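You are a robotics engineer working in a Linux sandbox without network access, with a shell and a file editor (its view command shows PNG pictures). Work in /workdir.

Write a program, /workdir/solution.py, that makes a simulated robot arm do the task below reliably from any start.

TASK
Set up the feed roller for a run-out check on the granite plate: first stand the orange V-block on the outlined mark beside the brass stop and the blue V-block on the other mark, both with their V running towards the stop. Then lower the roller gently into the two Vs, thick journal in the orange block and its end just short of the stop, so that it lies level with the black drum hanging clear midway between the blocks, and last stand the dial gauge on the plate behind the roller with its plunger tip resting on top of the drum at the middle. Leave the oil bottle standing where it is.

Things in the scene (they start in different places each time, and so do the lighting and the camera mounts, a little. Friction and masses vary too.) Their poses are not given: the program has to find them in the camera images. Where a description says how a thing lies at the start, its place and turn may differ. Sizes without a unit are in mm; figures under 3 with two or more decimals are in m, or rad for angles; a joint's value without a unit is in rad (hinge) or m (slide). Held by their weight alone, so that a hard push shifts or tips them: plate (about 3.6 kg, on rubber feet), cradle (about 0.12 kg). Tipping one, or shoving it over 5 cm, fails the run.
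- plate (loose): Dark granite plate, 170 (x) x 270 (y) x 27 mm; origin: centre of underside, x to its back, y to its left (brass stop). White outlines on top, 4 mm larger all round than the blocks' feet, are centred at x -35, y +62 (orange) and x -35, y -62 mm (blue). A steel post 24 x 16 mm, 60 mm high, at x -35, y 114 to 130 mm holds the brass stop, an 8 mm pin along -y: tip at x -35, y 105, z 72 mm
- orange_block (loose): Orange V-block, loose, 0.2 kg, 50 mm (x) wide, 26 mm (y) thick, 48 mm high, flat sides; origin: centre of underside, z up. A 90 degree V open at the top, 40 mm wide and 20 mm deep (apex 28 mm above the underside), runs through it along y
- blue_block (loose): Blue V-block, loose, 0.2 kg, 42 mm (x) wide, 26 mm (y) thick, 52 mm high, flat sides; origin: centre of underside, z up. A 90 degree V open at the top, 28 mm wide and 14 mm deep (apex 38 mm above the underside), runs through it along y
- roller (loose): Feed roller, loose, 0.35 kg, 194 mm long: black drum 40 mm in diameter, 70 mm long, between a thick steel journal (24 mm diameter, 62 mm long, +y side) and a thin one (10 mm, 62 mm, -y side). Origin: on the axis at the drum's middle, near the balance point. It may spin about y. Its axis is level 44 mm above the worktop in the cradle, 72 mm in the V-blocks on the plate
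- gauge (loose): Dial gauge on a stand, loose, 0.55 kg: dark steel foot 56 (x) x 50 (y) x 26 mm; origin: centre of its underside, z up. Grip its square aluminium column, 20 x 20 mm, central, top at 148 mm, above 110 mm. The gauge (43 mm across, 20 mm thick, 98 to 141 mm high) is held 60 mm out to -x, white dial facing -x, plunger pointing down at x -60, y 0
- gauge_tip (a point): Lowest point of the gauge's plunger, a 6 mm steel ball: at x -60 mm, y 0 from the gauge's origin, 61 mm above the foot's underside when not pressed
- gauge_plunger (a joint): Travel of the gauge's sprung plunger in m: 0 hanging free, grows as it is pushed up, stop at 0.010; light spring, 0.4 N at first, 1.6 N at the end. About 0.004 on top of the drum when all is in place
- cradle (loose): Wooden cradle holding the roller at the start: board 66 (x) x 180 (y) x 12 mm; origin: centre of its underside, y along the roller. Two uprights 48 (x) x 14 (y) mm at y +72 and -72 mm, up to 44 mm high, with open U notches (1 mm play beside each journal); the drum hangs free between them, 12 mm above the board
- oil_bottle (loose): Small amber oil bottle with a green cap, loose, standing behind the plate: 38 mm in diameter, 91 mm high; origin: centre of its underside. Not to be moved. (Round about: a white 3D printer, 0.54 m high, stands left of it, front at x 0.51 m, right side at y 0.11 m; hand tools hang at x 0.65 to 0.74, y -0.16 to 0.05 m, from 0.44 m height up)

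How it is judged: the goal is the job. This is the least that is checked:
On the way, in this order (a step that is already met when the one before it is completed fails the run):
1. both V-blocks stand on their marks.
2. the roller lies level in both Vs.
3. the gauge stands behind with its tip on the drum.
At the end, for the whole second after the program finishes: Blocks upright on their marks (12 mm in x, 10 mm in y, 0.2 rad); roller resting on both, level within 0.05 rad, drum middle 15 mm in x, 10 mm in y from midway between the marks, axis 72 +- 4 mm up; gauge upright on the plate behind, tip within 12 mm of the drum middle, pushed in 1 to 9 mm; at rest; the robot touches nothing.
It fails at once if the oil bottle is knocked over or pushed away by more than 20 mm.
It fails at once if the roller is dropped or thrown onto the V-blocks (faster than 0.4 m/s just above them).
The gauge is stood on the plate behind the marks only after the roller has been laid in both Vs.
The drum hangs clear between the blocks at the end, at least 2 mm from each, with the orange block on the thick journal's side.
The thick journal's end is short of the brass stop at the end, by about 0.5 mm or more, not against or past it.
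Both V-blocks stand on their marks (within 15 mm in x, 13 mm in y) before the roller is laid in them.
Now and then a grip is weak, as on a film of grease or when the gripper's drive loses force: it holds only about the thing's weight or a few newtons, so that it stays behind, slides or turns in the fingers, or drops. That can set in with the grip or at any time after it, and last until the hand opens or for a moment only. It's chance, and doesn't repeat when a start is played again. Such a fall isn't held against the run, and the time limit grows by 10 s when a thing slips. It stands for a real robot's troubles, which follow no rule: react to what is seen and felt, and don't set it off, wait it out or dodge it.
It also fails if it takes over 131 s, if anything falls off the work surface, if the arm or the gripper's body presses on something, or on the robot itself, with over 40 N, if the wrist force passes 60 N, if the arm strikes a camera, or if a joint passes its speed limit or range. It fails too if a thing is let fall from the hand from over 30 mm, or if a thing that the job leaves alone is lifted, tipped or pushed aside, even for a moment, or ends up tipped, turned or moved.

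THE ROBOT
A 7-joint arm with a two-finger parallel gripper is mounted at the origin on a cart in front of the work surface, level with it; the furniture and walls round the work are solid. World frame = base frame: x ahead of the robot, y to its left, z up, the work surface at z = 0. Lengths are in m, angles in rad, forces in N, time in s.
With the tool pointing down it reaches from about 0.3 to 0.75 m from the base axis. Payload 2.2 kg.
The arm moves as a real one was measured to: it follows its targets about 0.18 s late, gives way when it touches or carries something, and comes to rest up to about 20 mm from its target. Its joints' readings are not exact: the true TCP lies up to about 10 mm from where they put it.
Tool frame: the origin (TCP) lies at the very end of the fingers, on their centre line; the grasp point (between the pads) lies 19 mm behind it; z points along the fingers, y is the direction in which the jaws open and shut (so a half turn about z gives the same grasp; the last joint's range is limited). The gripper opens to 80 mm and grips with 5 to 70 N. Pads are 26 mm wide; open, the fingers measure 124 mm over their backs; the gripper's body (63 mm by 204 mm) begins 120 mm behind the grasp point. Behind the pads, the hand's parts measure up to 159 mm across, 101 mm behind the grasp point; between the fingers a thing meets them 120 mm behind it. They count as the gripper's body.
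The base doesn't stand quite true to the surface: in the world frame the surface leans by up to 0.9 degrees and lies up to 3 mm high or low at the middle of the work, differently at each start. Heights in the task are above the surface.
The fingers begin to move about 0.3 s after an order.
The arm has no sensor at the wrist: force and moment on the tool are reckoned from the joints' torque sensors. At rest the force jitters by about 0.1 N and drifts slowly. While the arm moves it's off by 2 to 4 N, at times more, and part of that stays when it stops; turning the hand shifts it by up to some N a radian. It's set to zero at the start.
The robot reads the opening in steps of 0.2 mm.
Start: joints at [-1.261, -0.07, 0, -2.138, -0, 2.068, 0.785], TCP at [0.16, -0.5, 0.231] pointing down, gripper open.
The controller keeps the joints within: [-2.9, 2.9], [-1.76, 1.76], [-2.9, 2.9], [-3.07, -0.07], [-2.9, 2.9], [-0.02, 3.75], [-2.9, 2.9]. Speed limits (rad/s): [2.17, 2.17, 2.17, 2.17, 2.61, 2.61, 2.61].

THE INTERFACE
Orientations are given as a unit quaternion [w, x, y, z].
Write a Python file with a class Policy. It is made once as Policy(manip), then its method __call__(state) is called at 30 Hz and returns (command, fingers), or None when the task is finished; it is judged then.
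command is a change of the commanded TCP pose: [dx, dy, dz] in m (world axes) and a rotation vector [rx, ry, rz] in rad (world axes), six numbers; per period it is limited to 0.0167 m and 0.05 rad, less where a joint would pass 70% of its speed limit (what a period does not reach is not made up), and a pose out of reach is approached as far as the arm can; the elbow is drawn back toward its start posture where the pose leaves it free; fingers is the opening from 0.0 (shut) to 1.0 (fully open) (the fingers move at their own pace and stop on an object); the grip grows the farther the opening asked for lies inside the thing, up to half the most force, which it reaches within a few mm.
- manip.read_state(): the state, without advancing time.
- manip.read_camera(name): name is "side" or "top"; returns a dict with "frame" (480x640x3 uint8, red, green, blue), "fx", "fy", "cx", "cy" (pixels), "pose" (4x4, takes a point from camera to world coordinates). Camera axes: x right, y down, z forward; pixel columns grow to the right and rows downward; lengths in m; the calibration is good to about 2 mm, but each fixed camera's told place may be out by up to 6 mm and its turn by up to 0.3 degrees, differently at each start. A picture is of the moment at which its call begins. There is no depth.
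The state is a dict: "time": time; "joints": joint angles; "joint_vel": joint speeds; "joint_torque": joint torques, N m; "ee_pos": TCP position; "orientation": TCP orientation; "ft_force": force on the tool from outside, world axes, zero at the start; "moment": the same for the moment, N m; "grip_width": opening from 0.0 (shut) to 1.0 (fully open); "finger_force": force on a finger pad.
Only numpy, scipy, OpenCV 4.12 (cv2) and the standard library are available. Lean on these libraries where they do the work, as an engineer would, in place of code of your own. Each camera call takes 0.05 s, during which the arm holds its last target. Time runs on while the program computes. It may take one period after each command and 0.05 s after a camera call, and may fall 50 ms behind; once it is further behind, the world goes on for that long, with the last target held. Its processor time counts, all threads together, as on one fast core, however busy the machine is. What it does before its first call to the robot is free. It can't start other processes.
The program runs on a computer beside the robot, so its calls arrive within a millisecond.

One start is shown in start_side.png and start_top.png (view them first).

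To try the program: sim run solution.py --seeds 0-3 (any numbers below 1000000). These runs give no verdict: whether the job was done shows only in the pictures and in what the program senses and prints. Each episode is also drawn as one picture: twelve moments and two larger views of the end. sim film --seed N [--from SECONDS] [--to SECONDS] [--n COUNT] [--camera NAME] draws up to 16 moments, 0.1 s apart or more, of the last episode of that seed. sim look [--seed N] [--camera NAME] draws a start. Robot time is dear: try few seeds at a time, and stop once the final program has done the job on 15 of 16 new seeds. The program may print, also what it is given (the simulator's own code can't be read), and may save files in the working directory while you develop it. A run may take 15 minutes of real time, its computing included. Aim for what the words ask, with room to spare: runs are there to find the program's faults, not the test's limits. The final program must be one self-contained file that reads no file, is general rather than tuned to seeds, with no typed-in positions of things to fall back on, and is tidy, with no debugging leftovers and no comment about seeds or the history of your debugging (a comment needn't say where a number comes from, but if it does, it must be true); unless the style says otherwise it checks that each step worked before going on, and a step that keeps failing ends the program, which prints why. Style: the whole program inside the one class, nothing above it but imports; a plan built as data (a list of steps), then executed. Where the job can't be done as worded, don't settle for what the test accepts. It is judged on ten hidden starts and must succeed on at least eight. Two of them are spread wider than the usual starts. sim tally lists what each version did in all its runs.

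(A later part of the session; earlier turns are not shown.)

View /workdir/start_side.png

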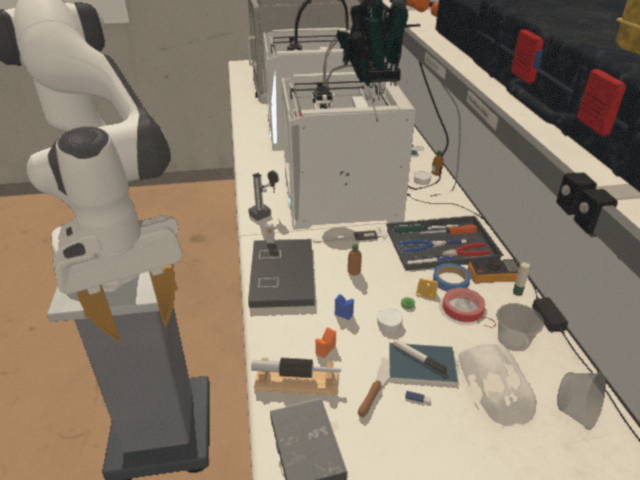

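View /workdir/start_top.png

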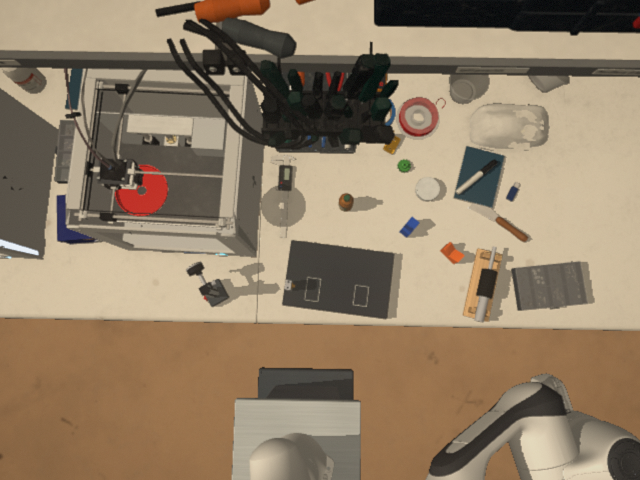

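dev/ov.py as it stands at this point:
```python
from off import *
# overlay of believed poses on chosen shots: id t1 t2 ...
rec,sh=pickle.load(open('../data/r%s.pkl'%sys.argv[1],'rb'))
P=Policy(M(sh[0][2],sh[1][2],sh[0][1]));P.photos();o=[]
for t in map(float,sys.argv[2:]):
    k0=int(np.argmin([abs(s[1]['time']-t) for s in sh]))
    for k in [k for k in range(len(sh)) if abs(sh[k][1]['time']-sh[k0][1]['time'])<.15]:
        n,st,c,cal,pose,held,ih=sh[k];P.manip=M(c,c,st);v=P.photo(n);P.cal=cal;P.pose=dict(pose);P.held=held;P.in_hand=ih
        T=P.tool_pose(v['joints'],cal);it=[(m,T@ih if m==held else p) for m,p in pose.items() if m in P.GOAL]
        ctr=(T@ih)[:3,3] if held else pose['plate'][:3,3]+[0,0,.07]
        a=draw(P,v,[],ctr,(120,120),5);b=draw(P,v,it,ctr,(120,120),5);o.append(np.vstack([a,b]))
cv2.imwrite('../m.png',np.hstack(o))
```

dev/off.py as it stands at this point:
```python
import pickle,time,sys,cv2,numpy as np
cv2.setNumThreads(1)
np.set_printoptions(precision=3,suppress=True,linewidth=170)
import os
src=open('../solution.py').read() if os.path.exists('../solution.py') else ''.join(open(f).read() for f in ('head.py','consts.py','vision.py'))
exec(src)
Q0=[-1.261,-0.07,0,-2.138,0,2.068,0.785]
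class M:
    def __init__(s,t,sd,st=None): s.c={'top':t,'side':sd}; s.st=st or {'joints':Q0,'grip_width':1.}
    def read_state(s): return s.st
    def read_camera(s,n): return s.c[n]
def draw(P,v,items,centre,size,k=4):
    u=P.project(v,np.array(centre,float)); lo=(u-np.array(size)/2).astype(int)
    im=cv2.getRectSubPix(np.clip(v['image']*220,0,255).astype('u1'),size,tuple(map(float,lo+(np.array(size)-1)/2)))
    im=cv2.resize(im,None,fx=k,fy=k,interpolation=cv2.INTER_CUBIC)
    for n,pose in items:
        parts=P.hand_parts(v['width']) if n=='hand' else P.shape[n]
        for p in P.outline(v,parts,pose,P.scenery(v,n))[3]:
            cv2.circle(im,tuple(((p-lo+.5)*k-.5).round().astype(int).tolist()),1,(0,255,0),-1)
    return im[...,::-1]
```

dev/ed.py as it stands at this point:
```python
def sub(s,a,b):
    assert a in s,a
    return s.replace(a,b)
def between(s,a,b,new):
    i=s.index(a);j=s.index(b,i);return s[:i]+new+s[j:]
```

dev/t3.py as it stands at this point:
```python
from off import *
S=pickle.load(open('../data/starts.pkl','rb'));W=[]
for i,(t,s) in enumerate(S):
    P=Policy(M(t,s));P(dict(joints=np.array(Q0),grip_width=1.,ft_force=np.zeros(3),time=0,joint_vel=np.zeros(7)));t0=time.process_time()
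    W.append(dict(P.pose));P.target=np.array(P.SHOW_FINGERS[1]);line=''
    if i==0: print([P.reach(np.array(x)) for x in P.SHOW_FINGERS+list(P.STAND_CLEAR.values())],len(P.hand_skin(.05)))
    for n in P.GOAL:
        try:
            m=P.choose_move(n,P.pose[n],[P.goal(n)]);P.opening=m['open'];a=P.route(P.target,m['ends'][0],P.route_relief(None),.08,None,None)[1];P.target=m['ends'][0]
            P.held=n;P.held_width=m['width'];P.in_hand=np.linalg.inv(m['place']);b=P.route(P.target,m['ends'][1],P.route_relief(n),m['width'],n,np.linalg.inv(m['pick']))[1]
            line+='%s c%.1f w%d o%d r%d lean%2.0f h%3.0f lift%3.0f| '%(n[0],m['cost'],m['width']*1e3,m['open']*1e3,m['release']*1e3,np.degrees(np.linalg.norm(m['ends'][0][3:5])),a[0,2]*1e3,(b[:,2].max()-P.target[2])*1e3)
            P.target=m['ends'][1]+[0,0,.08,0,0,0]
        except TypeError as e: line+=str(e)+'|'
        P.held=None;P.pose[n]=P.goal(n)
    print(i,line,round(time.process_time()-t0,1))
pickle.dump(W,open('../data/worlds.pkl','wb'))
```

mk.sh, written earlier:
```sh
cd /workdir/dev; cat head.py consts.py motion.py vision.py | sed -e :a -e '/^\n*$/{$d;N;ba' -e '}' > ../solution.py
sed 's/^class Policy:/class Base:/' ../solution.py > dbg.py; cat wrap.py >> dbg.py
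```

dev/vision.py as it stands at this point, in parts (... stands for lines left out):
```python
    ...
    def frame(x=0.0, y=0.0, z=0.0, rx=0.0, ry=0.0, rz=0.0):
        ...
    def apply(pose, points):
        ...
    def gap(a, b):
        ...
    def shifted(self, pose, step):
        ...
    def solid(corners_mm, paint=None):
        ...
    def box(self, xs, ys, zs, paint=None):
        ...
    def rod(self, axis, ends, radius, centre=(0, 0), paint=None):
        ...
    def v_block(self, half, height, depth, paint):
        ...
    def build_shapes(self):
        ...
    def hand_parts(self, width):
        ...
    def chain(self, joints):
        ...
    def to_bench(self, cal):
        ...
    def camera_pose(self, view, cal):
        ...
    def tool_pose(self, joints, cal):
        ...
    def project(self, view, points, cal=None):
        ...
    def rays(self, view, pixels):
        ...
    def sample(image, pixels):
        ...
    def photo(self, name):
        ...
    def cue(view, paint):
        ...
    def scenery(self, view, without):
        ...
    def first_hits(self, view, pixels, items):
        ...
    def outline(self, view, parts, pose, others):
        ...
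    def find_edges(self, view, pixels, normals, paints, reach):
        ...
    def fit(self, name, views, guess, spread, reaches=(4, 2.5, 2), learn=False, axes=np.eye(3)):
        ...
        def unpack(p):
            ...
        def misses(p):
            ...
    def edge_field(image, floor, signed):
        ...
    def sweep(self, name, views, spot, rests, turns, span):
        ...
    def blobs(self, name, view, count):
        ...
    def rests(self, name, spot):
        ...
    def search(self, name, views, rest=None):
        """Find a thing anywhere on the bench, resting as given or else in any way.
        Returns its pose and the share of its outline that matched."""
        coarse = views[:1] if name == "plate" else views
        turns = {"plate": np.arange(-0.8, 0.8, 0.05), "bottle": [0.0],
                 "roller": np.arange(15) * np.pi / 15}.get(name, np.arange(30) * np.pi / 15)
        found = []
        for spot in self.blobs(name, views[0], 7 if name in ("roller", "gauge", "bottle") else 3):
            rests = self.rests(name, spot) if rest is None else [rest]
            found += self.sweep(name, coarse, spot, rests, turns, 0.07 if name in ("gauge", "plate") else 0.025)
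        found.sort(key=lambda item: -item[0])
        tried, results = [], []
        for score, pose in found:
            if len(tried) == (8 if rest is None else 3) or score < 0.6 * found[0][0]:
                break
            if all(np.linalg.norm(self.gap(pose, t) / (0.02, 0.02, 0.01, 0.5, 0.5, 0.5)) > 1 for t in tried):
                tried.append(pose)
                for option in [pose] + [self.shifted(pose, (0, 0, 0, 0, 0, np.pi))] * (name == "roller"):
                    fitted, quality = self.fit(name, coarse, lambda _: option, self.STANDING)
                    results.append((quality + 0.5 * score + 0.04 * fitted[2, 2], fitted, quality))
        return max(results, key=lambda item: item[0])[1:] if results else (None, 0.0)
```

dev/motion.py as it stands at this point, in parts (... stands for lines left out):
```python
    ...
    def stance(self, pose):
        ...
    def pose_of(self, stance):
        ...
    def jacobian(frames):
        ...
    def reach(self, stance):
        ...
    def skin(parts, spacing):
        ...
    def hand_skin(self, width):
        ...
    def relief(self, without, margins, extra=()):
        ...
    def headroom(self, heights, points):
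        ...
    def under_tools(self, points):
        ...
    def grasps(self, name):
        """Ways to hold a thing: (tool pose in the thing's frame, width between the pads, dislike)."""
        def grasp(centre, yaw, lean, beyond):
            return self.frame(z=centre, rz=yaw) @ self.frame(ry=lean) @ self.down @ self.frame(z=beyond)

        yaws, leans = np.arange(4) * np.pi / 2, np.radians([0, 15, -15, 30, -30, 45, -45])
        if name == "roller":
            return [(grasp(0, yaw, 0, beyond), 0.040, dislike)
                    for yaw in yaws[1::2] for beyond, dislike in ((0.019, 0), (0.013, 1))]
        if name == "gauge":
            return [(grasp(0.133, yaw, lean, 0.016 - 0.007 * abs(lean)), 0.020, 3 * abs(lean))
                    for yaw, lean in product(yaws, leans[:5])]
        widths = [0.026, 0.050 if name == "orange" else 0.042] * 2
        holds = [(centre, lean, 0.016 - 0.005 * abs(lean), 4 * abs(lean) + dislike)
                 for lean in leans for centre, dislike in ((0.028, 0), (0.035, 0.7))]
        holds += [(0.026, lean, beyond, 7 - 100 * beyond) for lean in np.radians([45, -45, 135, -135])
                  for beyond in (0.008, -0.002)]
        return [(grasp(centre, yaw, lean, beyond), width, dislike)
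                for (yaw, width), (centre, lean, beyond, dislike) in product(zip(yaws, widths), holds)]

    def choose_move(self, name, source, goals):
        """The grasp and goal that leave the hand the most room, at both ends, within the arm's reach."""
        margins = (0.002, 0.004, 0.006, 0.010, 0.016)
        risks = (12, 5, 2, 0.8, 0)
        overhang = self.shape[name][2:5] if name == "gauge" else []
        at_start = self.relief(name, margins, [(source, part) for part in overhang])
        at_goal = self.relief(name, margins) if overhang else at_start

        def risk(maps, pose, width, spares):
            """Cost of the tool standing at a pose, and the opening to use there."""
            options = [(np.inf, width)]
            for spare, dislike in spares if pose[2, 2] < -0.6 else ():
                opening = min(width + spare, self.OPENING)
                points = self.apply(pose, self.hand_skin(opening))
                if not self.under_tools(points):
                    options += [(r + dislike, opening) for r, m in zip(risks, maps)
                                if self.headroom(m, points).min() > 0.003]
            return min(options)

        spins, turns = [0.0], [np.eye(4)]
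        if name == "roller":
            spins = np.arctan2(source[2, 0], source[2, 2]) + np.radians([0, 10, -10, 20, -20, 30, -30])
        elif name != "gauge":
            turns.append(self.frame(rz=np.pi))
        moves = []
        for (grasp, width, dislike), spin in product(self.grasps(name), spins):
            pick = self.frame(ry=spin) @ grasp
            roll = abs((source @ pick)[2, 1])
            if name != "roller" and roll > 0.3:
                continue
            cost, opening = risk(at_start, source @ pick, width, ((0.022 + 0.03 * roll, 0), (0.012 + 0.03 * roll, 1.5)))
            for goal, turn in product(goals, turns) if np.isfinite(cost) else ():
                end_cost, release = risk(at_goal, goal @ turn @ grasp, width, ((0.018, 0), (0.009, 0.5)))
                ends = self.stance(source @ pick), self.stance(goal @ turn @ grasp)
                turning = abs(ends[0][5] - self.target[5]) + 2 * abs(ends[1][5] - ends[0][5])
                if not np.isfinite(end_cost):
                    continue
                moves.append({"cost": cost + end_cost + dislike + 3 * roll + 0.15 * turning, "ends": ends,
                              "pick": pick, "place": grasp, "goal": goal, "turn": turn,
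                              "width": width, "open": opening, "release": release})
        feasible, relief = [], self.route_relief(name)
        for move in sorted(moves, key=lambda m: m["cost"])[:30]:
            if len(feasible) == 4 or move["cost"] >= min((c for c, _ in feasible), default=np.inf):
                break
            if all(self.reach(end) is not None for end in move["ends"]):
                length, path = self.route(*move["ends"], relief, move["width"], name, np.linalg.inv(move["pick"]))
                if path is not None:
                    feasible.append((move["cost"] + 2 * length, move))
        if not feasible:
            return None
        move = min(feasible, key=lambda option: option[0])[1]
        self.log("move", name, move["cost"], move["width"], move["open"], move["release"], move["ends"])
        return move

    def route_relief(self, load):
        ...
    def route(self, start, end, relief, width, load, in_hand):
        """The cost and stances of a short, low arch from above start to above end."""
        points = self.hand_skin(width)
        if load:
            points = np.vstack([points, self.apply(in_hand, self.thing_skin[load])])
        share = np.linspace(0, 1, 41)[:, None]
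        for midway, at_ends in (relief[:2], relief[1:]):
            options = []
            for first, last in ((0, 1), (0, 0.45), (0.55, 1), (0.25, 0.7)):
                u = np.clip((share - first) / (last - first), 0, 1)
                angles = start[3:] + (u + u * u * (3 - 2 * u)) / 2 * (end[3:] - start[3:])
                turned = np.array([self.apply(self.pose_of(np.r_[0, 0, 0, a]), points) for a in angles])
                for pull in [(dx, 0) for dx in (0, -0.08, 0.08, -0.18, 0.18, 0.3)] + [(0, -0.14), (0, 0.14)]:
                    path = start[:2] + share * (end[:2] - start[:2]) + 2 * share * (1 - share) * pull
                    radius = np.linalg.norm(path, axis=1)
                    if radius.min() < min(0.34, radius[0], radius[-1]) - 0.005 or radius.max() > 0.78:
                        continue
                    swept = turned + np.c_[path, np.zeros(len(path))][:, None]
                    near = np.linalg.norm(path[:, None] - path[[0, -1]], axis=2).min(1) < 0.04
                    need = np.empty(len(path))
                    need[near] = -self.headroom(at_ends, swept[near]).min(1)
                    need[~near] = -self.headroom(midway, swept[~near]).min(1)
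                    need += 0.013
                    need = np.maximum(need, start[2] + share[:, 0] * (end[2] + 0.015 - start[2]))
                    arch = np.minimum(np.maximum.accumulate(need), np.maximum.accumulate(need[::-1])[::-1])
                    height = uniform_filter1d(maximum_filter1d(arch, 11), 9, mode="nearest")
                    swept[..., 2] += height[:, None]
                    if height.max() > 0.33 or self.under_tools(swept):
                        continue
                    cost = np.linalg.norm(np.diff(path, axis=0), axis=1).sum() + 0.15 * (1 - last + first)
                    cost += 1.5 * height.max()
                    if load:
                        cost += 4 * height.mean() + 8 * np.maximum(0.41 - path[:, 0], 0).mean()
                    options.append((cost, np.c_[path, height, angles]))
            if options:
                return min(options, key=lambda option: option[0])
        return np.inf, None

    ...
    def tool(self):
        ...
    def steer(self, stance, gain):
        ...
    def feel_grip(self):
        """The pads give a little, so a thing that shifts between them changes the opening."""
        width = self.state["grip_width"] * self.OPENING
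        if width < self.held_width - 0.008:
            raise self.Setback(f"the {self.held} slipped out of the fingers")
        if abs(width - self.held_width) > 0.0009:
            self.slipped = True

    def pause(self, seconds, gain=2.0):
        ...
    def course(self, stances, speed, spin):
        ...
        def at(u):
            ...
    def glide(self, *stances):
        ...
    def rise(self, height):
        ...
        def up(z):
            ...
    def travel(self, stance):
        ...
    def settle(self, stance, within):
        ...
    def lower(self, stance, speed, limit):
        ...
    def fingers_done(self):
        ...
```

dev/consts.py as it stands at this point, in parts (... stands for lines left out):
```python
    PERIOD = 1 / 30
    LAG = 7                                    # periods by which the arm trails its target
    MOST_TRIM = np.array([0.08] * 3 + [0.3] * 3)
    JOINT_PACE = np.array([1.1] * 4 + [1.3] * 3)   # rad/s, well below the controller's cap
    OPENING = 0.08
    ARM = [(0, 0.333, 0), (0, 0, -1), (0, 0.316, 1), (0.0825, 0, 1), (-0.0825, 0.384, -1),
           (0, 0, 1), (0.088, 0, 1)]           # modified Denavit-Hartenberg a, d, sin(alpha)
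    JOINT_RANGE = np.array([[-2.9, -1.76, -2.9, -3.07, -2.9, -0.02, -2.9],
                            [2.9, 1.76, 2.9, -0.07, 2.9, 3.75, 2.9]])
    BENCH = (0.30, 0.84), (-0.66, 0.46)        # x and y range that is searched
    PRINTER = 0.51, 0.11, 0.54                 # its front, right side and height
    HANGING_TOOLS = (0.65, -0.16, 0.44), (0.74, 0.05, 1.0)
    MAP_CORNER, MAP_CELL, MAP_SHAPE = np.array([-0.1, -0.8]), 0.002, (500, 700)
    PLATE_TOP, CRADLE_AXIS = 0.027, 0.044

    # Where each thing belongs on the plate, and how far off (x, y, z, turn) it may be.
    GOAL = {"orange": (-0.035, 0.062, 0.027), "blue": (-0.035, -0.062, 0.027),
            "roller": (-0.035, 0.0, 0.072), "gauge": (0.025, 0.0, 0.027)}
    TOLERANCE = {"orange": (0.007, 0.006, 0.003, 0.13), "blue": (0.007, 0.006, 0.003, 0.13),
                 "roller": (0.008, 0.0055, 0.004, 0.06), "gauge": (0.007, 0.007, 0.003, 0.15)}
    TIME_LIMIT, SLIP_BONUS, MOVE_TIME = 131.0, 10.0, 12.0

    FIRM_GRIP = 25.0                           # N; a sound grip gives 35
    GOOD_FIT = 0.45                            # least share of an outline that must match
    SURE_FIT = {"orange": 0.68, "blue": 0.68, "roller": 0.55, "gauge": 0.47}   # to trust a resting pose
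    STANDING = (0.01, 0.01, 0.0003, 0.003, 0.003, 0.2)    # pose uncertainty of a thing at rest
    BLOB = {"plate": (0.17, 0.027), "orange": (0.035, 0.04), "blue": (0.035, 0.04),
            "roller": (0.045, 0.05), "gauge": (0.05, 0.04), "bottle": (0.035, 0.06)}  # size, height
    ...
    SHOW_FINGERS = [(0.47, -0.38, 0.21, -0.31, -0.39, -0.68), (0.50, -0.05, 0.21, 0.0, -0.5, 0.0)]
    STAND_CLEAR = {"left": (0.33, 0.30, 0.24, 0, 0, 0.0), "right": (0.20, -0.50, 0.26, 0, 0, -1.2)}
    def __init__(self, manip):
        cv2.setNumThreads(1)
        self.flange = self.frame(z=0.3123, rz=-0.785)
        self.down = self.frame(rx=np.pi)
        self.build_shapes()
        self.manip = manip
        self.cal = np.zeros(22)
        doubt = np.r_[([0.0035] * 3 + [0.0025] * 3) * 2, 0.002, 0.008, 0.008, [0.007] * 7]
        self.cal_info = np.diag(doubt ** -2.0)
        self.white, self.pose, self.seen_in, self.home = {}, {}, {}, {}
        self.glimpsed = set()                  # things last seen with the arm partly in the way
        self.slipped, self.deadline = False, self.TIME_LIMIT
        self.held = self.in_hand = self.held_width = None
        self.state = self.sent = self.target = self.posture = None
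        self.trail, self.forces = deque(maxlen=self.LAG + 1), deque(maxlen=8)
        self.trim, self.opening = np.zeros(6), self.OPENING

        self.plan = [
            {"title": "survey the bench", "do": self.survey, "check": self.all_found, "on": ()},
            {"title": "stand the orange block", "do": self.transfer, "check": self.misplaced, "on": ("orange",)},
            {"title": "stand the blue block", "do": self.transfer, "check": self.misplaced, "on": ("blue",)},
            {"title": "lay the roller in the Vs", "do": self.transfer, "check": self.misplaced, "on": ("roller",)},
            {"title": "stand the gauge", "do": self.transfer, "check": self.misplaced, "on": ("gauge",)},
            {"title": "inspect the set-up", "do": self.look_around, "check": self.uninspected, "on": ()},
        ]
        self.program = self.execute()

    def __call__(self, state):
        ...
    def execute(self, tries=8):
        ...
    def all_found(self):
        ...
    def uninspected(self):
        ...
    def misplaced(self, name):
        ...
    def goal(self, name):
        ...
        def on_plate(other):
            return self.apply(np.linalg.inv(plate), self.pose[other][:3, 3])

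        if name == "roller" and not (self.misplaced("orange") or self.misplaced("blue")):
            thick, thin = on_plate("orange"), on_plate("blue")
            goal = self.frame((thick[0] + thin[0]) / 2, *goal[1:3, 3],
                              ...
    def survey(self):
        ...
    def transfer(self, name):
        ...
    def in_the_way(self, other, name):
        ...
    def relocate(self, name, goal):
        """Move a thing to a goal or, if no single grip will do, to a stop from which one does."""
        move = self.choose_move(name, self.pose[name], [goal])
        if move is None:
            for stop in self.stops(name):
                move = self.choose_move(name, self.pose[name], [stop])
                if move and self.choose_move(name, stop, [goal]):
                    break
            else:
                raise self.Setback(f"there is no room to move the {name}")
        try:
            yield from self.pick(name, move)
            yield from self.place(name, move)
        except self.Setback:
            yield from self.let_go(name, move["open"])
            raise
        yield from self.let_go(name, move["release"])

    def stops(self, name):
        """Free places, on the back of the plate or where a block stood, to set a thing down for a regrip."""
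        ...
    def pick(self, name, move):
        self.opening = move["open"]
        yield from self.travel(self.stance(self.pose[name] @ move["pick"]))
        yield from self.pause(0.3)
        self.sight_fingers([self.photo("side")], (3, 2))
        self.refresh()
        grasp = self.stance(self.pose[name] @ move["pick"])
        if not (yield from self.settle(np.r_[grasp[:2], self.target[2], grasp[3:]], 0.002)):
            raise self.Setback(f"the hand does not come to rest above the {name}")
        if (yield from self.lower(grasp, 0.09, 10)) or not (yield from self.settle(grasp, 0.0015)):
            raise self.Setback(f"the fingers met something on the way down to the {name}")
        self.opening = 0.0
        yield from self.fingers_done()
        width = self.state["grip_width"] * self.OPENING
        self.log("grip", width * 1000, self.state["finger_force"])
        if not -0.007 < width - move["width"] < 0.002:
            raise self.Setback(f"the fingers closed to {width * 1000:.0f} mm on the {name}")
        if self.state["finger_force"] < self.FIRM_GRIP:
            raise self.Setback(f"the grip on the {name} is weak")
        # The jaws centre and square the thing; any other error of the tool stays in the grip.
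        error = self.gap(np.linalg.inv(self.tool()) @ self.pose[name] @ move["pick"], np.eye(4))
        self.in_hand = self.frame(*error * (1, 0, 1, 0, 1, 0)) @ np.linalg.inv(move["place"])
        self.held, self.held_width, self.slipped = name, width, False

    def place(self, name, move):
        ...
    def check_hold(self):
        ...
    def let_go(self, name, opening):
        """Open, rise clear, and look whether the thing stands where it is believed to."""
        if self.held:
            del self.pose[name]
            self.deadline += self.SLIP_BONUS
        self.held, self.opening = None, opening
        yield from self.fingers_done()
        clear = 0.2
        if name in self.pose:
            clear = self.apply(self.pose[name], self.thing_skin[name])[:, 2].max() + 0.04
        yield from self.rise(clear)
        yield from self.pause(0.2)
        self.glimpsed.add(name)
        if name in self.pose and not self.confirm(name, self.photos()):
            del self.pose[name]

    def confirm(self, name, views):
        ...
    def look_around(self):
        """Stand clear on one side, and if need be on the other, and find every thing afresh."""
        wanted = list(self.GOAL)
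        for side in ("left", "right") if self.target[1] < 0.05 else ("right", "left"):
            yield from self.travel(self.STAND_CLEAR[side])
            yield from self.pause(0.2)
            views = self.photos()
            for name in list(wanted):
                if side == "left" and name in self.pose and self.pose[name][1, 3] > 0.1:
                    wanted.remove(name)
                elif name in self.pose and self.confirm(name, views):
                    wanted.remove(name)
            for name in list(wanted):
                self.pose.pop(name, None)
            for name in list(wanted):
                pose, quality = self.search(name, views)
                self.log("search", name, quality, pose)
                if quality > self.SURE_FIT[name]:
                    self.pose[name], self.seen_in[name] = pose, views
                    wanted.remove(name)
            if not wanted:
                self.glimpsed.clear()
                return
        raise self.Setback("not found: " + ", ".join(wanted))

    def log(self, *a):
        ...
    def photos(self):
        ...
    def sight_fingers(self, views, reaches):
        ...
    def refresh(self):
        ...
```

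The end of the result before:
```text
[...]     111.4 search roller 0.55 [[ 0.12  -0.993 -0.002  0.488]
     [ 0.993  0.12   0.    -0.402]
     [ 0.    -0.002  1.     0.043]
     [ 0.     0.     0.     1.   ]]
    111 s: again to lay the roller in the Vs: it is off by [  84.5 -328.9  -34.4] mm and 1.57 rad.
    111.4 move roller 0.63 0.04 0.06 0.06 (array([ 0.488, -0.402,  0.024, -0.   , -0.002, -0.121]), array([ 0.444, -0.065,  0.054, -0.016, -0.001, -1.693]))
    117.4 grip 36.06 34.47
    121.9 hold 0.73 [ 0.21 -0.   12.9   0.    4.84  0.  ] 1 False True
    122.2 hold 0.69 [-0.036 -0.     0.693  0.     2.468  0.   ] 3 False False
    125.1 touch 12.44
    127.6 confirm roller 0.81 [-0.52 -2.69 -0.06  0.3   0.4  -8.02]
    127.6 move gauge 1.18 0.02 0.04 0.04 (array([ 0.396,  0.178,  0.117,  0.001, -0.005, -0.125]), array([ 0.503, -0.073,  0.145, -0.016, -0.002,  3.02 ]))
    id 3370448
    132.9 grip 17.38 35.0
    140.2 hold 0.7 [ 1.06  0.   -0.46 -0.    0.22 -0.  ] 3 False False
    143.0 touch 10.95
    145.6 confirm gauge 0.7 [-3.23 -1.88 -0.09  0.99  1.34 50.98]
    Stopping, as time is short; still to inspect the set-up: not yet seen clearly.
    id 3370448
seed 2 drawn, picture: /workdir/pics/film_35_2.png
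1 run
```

```bash
cd /workdir/dev; python3 ov.py 3370448 68.8 80.3; cp ../m.png ../a.png; cat > crop.py <<'E'
from off import *
rec,sh=pickle.load(open('../data/r%s.pkl'%sys.argv[1],'rb'));x,y=map(float,sys.argv[2:4])
P=Policy(M(sh[0][2],sh[1][2],sh[0][1]));P.photos();o=[]
for t in map(float,sys.argv[4:]):
    k0=int(np.argmin([abs(s[1]['time']-t) for s in sh]))
    for n,st,c,cal,pose,held,ih in [s for s in sh if abs(s[1]['time']-sh[k0][1]['time'])<.15]:
        P.manip=M(c,c,st);v=P.photo(n);o.append(draw(P,v,[],[x,y,.04],(120,120),4))
cv2.imwrite('../m.png',np.hstack(o))
E
python3 crop.py 3693692 .42 -.36 66.9; cp ../m.png ../b.png; python3 crop.py 3370448 .48 -.39 105.6 111.4; python3 -c "
import cv2,numpy as np
cv2.imwrite('../m.png',np.vstack([np.hstack([cv2.imread('../b.png')]*2),cv2.imread('../m.png')]))"; grep -n "route roller" ../log_inj4.txt
```

View /workdir/a.png

View /workdir/m.png

```text
71:    56.3 route roller [ 0.472 -0.472  0.06   0.173 -0.02  -0.113] [ 0.368 -0.313  0.063  0.085 -0.009 -0.846] [ 0.443 -0.155  0.095 -0.004  0.003 -1.58 ]
79:    59.4 route roller [ 0.368 -0.289  0.08   0.068 -0.007 -0.987] [ 0.446 -0.222  0.095  0.032 -0.002 -1.283] [ 0.443 -0.155  0.094 -0.004  0.003 -1.58 ]
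```

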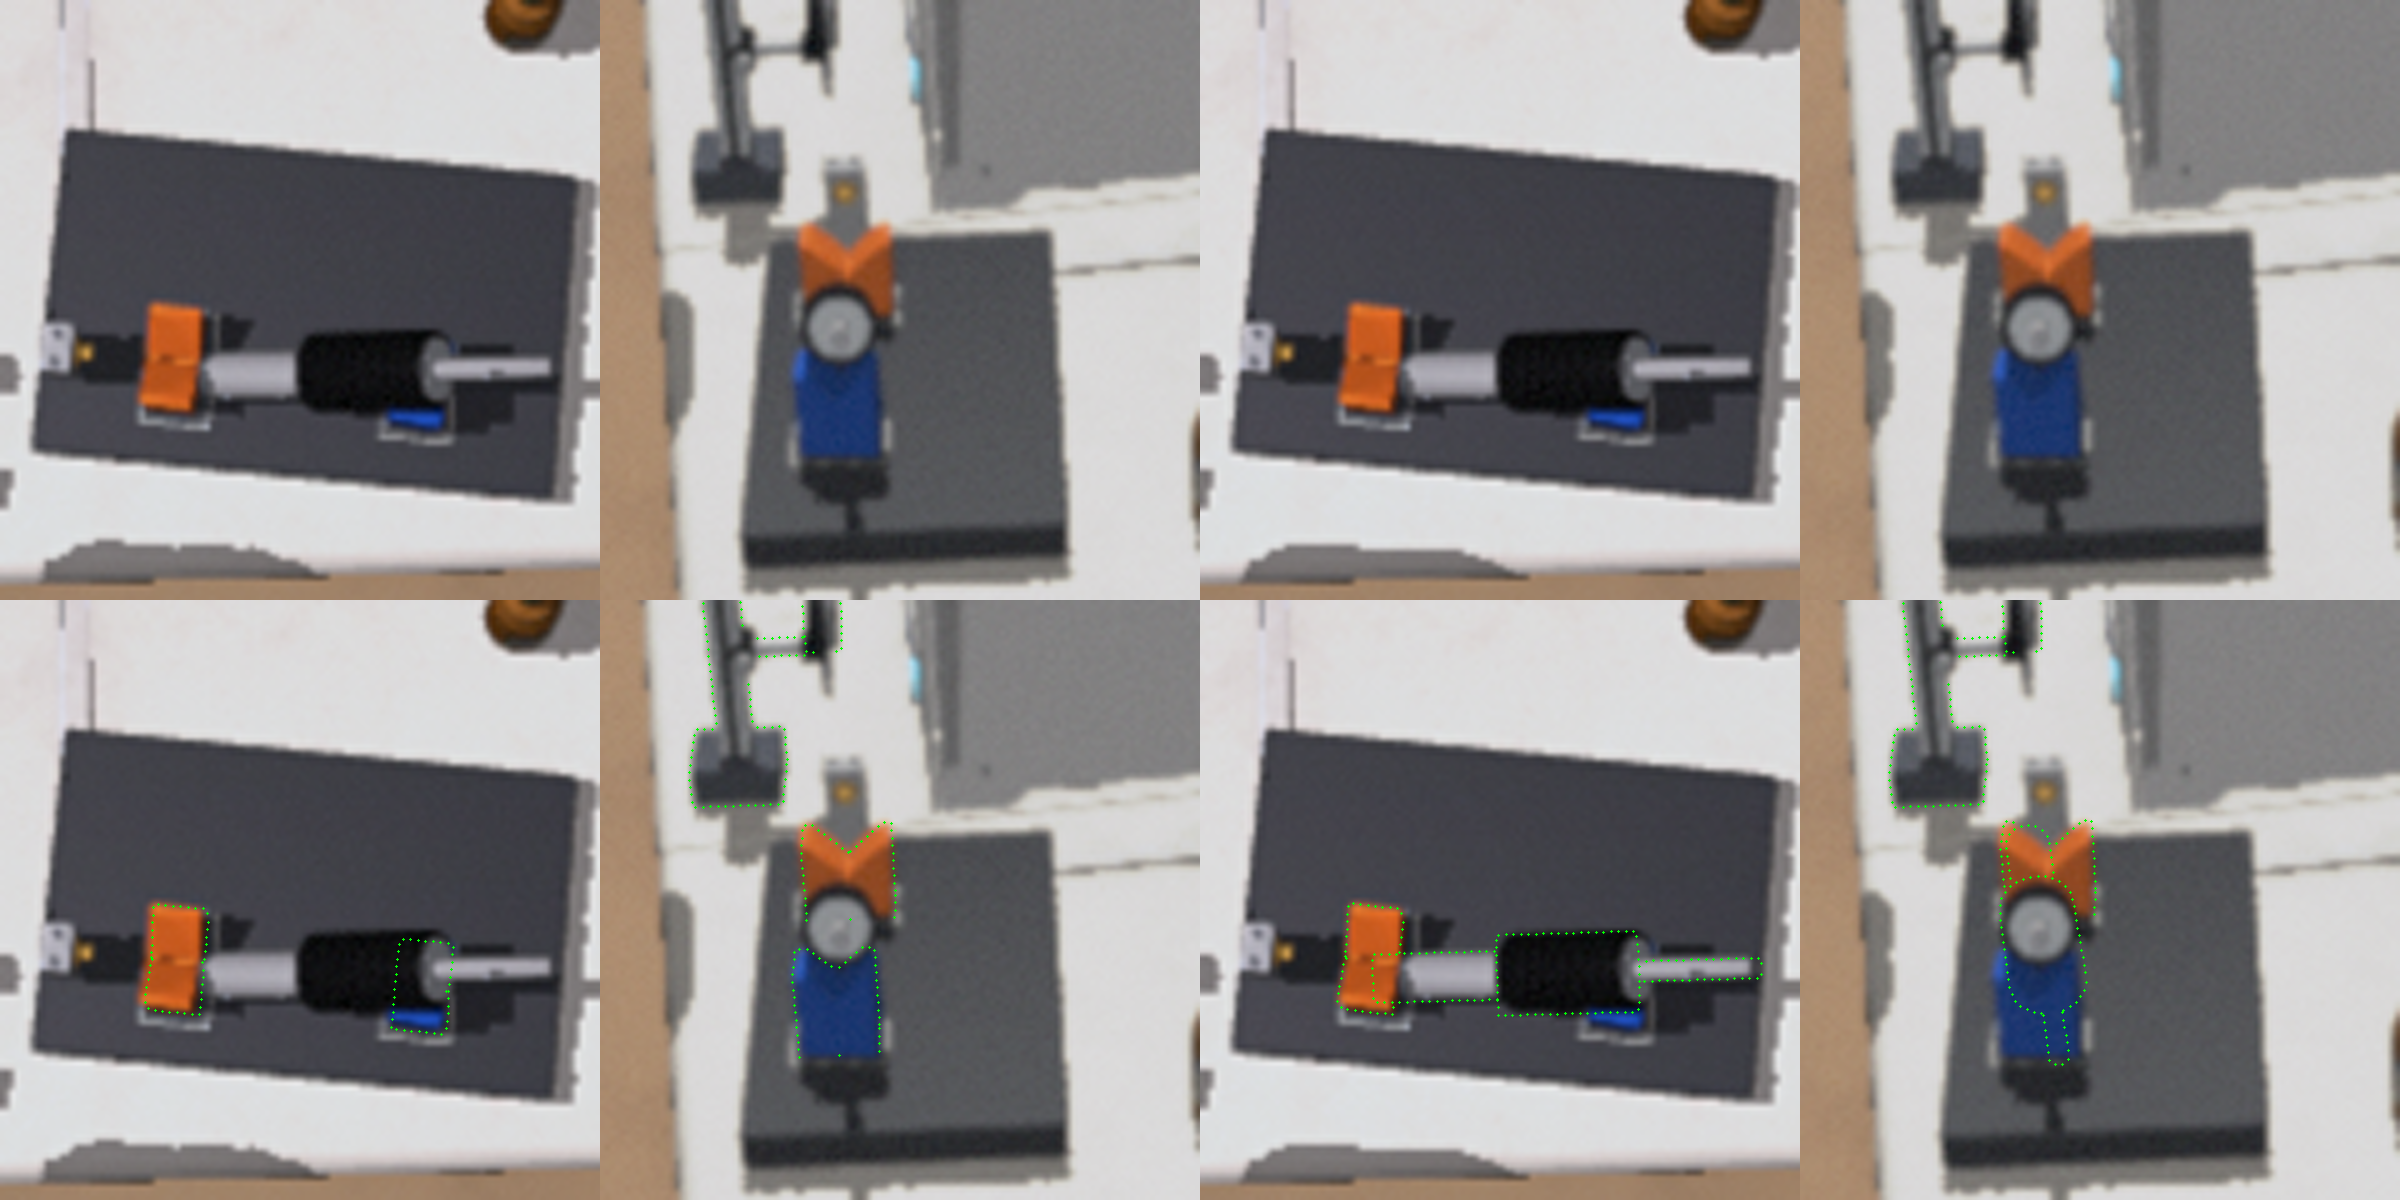

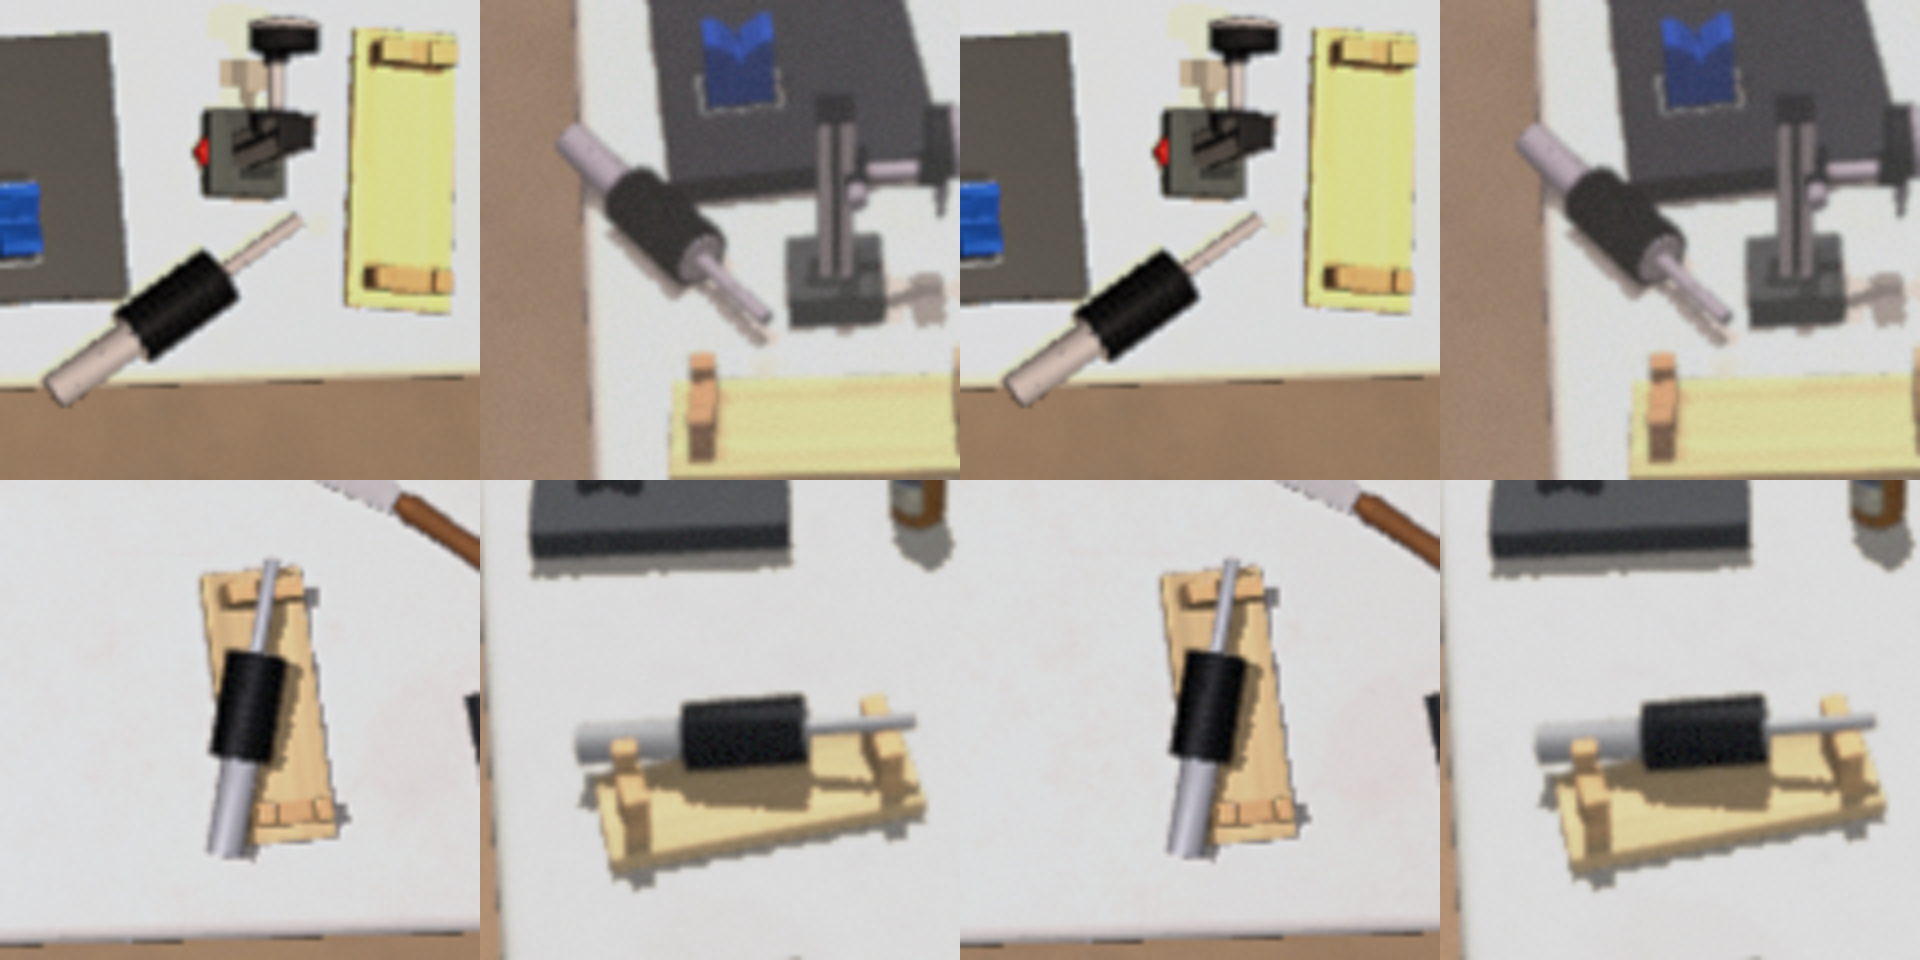

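```bash
cd /workdir/dev; cp ../data/r3370448.pkl ../data/rA.pkl; cp ../data/r3693692.pkl ../data/rB.pkl; python3 - <<'E'
from ed import *
s=open('vision.py').read()
s=sub(s,'''        return max(results, key=lambda item: item[0])[1:] if results else (None, 0.0)
''','''        if not results:
            return None, 0.0
        _, pose, quality = max(results, key=lambda item: item[0])
        return (pose, quality) if rest is not None else self.try_tilted(name, views, pose, quality)

    def try_tilted(self, name, views, pose, quality):
        """A fallen thing may lean on another: take a tilted or raised pose if it fits clearly better."""
        if quality > 0.85 or name == "gauge":
            return pose, quality
        sight = self.camera_pose(views[0], self.cal)[:3, 3] - pose[:3, 3]
        if name == "roller":
            flips = (pose, self.shifted(pose, (0, 0, 0, 0, 0, np.pi)))
            tilts = [(p, a * p[:3, 0]) for p in flips for a in (0, 0.3, -0.3, 0.6, -0.6)]
        else:
            tilts = [(pose, a * pose[:3, k]) for k in range(3) if abs(pose[2, k]) < 0.5 for a in (0.4, -0.4)]
        fits = [(quality + 0.06, pose, quality)]
        for (start, tilt), lift in product(tilts, (-0.012, 0, 0.012)):
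            guess = self.shifted(start, np.r_[lift * sight / sight[2], tilt])
            fitted, matched = self.fit(name, views, lambda _: guess, self.LEANING, (5, 3, 2))
            fits.append((matched, fitted, matched))
        return max(fits, key=lambda item: item[0])[1:]
''')
open('vision.py','w').write(s)

s=open('motion.py').read()
s=sub(s,'''            return [(grasp(0, yaw, 0, beyond), 0.040, dislike)
                    for yaw in yaws[1::2] for beyond, dislike in ((0.019, 0), (0.013, 1))]''','''            return [(self.frame(y=along) @ grasp(0, yaw, 0, beyond), 0.040, dislike + 250 * abs(along))
                    for yaw in yaws[1::2] for beyond, dislike in ((0.019, 0), (0.013, 1))
                    for along in (0, 0.02, -0.02)]''')
s=sub(s,"np.arctan2(source[2, 0], source[2, 2]) + np.radians([0, 10, -10, 20, -20, 30, -30])","np.arctan2(source[2, 0], source[2, 2]) + np.radians([0, 10, -10, 20, -20, 30, -30])")
s=sub(s,"8 * np.maximum(0.41 - path[:, 0], 0).mean()","30 * np.maximum(self.BENCH_FRONT - path[:, 0], 0).mean()")
s=sub(s,'''        if abs(width - self.held_width) > 0.0009:
            self.slipped = True
''','''        firm = self.state["finger_force"] > self.FIRM_GRIP
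        if abs(width - self.held_width) > 0.0012 or self.was_firm and not firm:
            self.slipped = True
        self.was_firm = firm
''')
open('motion.py','w').write(s)

s=open('consts.py').read()
s=sub(s,"    PRINTER =","    BENCH_FRONT = 0.42                         # loads are kept behind this, away from the edge\n    PRINTER =")
s=sub(s,"    BLOB =","    LEANING = (0.01, 0.01, 0.01, 0.2, 0.2, 0.2)\n    BLOB =")
s=s.replace("(0.007, 0.006, 0.003, 0.13)","(0.008, 0.007, 0.003, 0.16)").replace("131.0, 10.0, 12.0","131.0, 10.0, 15.0")
s=sub(s,"        self.slipped, self.deadline = False, self.TIME_LIMIT","        self.slipped, self.was_firm, self.deadline = False, True, self.TIME_LIMIT")
s=sub(s,"self.frame((thick[0] + thin[0]) / 2, *goal[1:3, 3],","self.frame((thick[0] + thin[0]) / 2, np.clip((thick[1] + thin[1]) / 4, -0.003, 0.001), goal[2, 3],")
s=sub(s,'''        self.held, self.held_width, self.slipped = name, width, False
''','''        self.held, self.held_width, self.slipped, self.was_firm = name, width, False, True
        yield from self.rise(grasp[2] + 0.02)
        yield from self.pause(0.2)
        if self.slipped:
            self.held = None
            yield from self.lower(grasp, 0.05, 5)
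            raise self.Setback(f"the {name} slipped as it was lifted")
        self.check_hold()
''')
s=sub(s,'''        self.glimpsed.add(name)
        if name in self.pose and not self.confirm(name, self.photos()):
            del self.pose[name]
''','''        self.glimpsed.add(name)
        if name in self.pose and not self.confirm(name, self.photos()):
            del self.pose[name]
''')
s=sub(s,'''        except self.Setback:
            yield from self.let_go(name, move["open"])
            raise
''','''        except self.Setback:
            before, views = self.pose[name], self.seen_in[name]
            yield from self.let_go(name, move["open"])
            if name in self.pose and np.all(np.abs(self.gap(self.pose[name], before)) < [0.004] * 3 + [0.1] * 3):
                self.glimpsed.discard(name)
            raise
''').replace("before, views = self.pose[name], self.seen_in[name]","before = self.pose[name]")
s=between(s,'''            for name in list(wanted):
                if side == "left"''','''            if not wanted:''','''            for name in sorted(wanted[::-1], key=lambda n: n in self.pose):
                hidden = name in self.pose and side == "left" and self.pose[name][1, 3] > 0.1
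                if not (hidden or name in self.pose and self.confirm(name, views)):
                    self.pose.pop(name, None)
                    pose, quality = self.search(name, views)
                    self.log("search", name, quality, pose)
                    if quality <= self.SURE_FIT[name]:
                        continue
                    self.pose[name], self.seen_in[name] = pose, views
                wanted.remove(name)
''')
open('consts.py','w').write(s)
E
sh mk.sh; cat > t8.py <<'E'
from off import *
for k,tt in (('A',68.8),('A',105.6),('A',49.6),('B',66.9),('B',18.9)):
    rec,sh=pickle.load(open('../data/r%s.pkl'%k,'rb'));P=Policy(M(sh[0][2],sh[1][2],sh[0][1]));P.photos();V=[]
    for n,st,c,cal,pose,held,ih in sh:
        if abs(st['time']-tt)<.25: P.manip=M(c,c,st);V.append(P.photo(n));P.cal=cal;P.pose=dict(pose)
    n='orange' if tt<20 else 'roller';P.pose.pop(n,None);t0=time.process_time();p,q=P.search(n,V);print(k,tt,q,time.process_time()-t0,'\n',p);P.pose[n]=p
    P.log=print;P.posture=np.array(Q0);P.target=np.array(P.STAND_CLEAR['left'])
    if tt>20: P.confirm('blue',V)
    t0=time.process_time();P.choose_move(n,p,[P.goal(n)]);print(time.process_time()-t0)
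E
OMP_NUM_THREADS=1 python3 t8.py;OMP_NUM_THREADS=1 python3 t3.py | cut -c 1-3,42-
```

```text
A 68.8 0.773972602739726 1.072885188 
 [[ 0.996  0.048 -0.074  0.44 ]
 [ 0.004  0.812  0.584 -0.102]
 [ 0.088 -0.582  0.808  0.089]
 [ 0.     0.     0.     1.   ]]
confirm blue 0.9090909090909091 [ 1.486  0.812 -0.624  4.123  0.17  -3.172]
move roller 2.2468496909275832 0.04 0.062 0.057999999999999996 (array([ 0.44 , -0.113,  0.074, -0.62 ,  0.037,  1.512]), array([ 0.444, -0.064,  0.053, -0.015, -0.001,  1.445]))
0.22382668900000002
A 105.6 0.8359375 1.10864563 
 [[ 0.197 -0.973 -0.124  0.489]
 [ 0.979  0.201 -0.021 -0.398]
 [ 0.045 -0.117  0.992  0.034]
 [ 0.     0.     0.     1.   ]]
confirm blue 0.875 [   1.475    0.352   -1.412   -1.34    24.026 3048.553]
move roller 1.4781986410108243 0.04 0.062 0.057999999999999996 (array([ 0.491, -0.398,  0.021, -0.024, -0.115, -0.203]), array([ 0.444, -0.064,  0.059, -0.016, -0.001, -1.696]))
0.11017250700000014
A 49.6 0.8212927756653993 1.107810487 
 [[ 0.202 -0.978  0.059  0.487]
 [ 0.935  0.211  0.284 -0.4  ]
 [-0.29  -0.002  0.957  0.041]
 [ 0.     0.     0.     1.   ]]
confirm blue 0.9382716049382716 [-0.411 -0.825 -0.439  3.562  0.454  2.332]
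move roller 0.4783078698235017 0.04 0.062 0.057999999999999996 (array([ 0.487, -0.4  ,  0.022, -0.   , -0.002, -0.212]), array([ 0.443, -0.065,  0.053, -0.015, -0.   , -1.7  ]))
0.2730038850000005
B 66.9 0.8051948051948052 0.9475748639999999 
 [[ 0.842 -0.54  -0.001  0.389]
 [ 0.54   0.842  0.001 -0.322]
 [ 0.    -0.001  1.     0.02 ]
 [ 0.     0.     0.     1.   ]]
confirm blue 0.9404761904761905 [ 0.291 -0.062 -0.016  0.73  -0.501 -0.188]
move roller 7.1238244982046774 0.04 0.062 0.057999999999999996 (array([ 0.4  , -0.339,  0.007, -0.001, -0.001, -1.   ]), array([ 0.443, -0.175,  0.059, -0.005,  0.003, -1.58 ]))
0.15352868699999966
B 18.9 0.9896907216494846 0.585866985 
 [[-0.982  0.    -0.19   0.422]
 [-0.19   0.     0.982  0.06 ]
 [ 0.     1.    -0.     0.013]
 [ 0.     0.     0.     1.   ]]
move orange 12.517268746722744 0.05 0.07200957292238729 0.068 (array([ 0.416,  0.087,  0.014, -0.771, -0.149,  1.762]), array([ 0.44 , -0.095,  0.054,  0.782,  0.017,  1.589]))
0.10643009300000017
[ar0.014,  2.856,  0.772]), array([-0.097, -0.421, -0.006, -2.773,  0.161,  2.847,  0.539]), array([ 0.738, -0.317,  0.   , -2.374,  0.   ,  2.057,  1.523]), array([-1.19 , -0.052,  0.   , -2.041,  0.   ,  1.989,  0.795])] 593
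0 o b c0.3 w26 o48 r44 lean 0 h119 lift 88| r c0.5 w40 o62 r57 lean 0 h119 lift 69| g c1.0 w20 o42 r38 lean 0 h133 lift 44|  1.5
1 o b c0.1 w42 o64 r60 lean 0 h119 lift 43| r c0.7 w40 o62 r57 lean 0 h119 lift 69| g c1.2 w20 o42 r38 lean 0 h133 lift105|  1.5
2 o b c0.4 w26 o48 r44 lean 0 h119 lift 43| r c0.4 w40 o62 r57 lean 0 h119 lift 68| g c1.5 w20 o42 r38 lean 0 h133 lift105|  1.5
3 o b c0.4 w42 o64 r60 lean 0 h126 lift 43| r c0.7 w40 o62 r57 lean 0 h119 lift138| g c0.8 w20 o42 r38 lean 0 h133 lift 44|  1.4
4 o b c0.3 w26 o48 r44 lean 0 h126 lift 43| r c1.0 w40 o67 r57 lean10 h119 lift139| g c1.8 w20 o42 r38 lean 0 h133 lift 44|  1.4
5 o b c0.3 w26 o48 r44 lean 0 h119 lift 43| r c0.5 w40 o62 r57 lean 0 h119 lift 69| g c4.2 w20 o42 r38 lean30 h134 lift105|  1.4
6 o b c0.1 w42 o64 r60 lean 0 h119 lift 43| r c0.7 w40 o62 r57 lean 0 h119 lift 69| g c0.9 w20 o42 r38 lean 0 h133 lift105|  1.7
7 o b c0.2 w42 o64 r60 lean 0 h119 lift 43| r c0.7 w40 o62 r57 lean 0 h119 lift 69| g c2.6 w20 o42 r38 lean15 h133 lift108|  1.8
8 o b c0.4 w42 o64 r60 lean 0 h119 lift 43| r c0.7 w40 o62 r57 lean 0 h119 lift 68| g c2.2 w20 o42 r38 lean15 h133 lift106|  1.6
9 o b c0.5 w26 o48 r44 lean 0 h119 lift 43| r c0.5 w40 o62 r57 lean 0 h119 lift 69| g c1.5 w20 o42 r38 lean 0 h133 lift105|  1.6
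10 | b c0.1 w42 o64 r60 lean 0 h119 lift 43| r c0.7 w40 o62 r57 lean 0 h119 lift 69| g c1.7 w20 o42 r38 lean15 h133 lift106|  1.6
11 | b c0.4 w42 o64 r60 lean 0 h119 lift100| r c0.7 w40 o62 r57 lean 0 h119 lift138| g c1.0 w20 o42 r38 lean 0 h133 lift 44|  1.6
12 | b c0.3 w26 o48 r44 lean 0 h121 lift 43| r c4.5 w40 o66 r57 lean30 h119 lift142| g c1.1 w20 o42 r38 lean 0 h139 lift 44|  1.5
13 | b c0.4 w26 o48 r44 lean 0 h119 lift 43| r c0.4 w40 o62 r57 lean 0 h119 lift 68| g c2.3 w20 o42 r38 lean15 h133 lift107|  1.7
14 | b c0.7 w42 o64 r60 lean 0 h128 lift100| r c0.6 w40 o62 r57 lean 0 h119 lift129| g c0.3 w20 o42 r38 lean 0 h133 lift 44|  1.6
15 | b c1.7 w42 o64 r60 lean15 h119 lift100| r c0.8 w40 o62 r57 lean 0 h121 lift 69| g c0.7 w20 o42 r38 lean 0 h133 lift 44|  1.7
16 | b c0.6 w42 o64 r60 lean 0 h119 lift100| r c0.4 w40 o62 r57 lean 0 h119 lift 69| g c0.3 w20 o42 r38 lean 0 h133 lift 44|  1.7
17 | b c0.2 w42 o64 r60 lean 0 h119 lift 43| r c0.7 w40 o62 r57 lean 0 h119 lift 68| g c3.6 w20 o42 r38 lean15 h133 lift105|  1.8
18 | b c0.2 w26 o48 r44 lean 0 h126 lift100| r c0.4 w40 o62 r57 lean 0 h119 lift138| g c1.4 w20 o42 r38 lean 0 h133 lift 44|  1.5
19 | b c0.0 w42 o64 r60 lean 0 h121 lift 43| r c0.6 w40 o62 r57 lean 0 h119 lift 69| g c0.8 w20 o42 r38 lean 0 h133 lift 57|  1.5
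20 | b c0.3 w42 o64 r60 lean 0 h119 lift 43| r c0.7 w40 o62 r57 lean 0 h119 lift 69| g c1.7 w20 o42 r38 lean 0 h133 lift105|  1.6
21 | b c0.3 w26 o48 r44 lean 0 h119 lift 43| r c0.5 w40 o62 r57 lean 0 h119 lift 69| g c2.4 w20 o32 r38 lean 0 h133 lift105|  1.6
22 | b c0.7 w42 o64 r60 lean 0 h119 lift100| r c0.4 w40 o62 r57 lean 0 h119 lift 68| g c1.2 w20 o42 r38 lean15 h133 lift 44|  1.6
23 | b c0.7 w42 o64 r60 lean 0 h119 lift100| r c0.7 w40 o62 r57 lean 0 h119 lift132| g c0.3 w20 o42 r38 lean 0 h133 lift 44|  1.5
```

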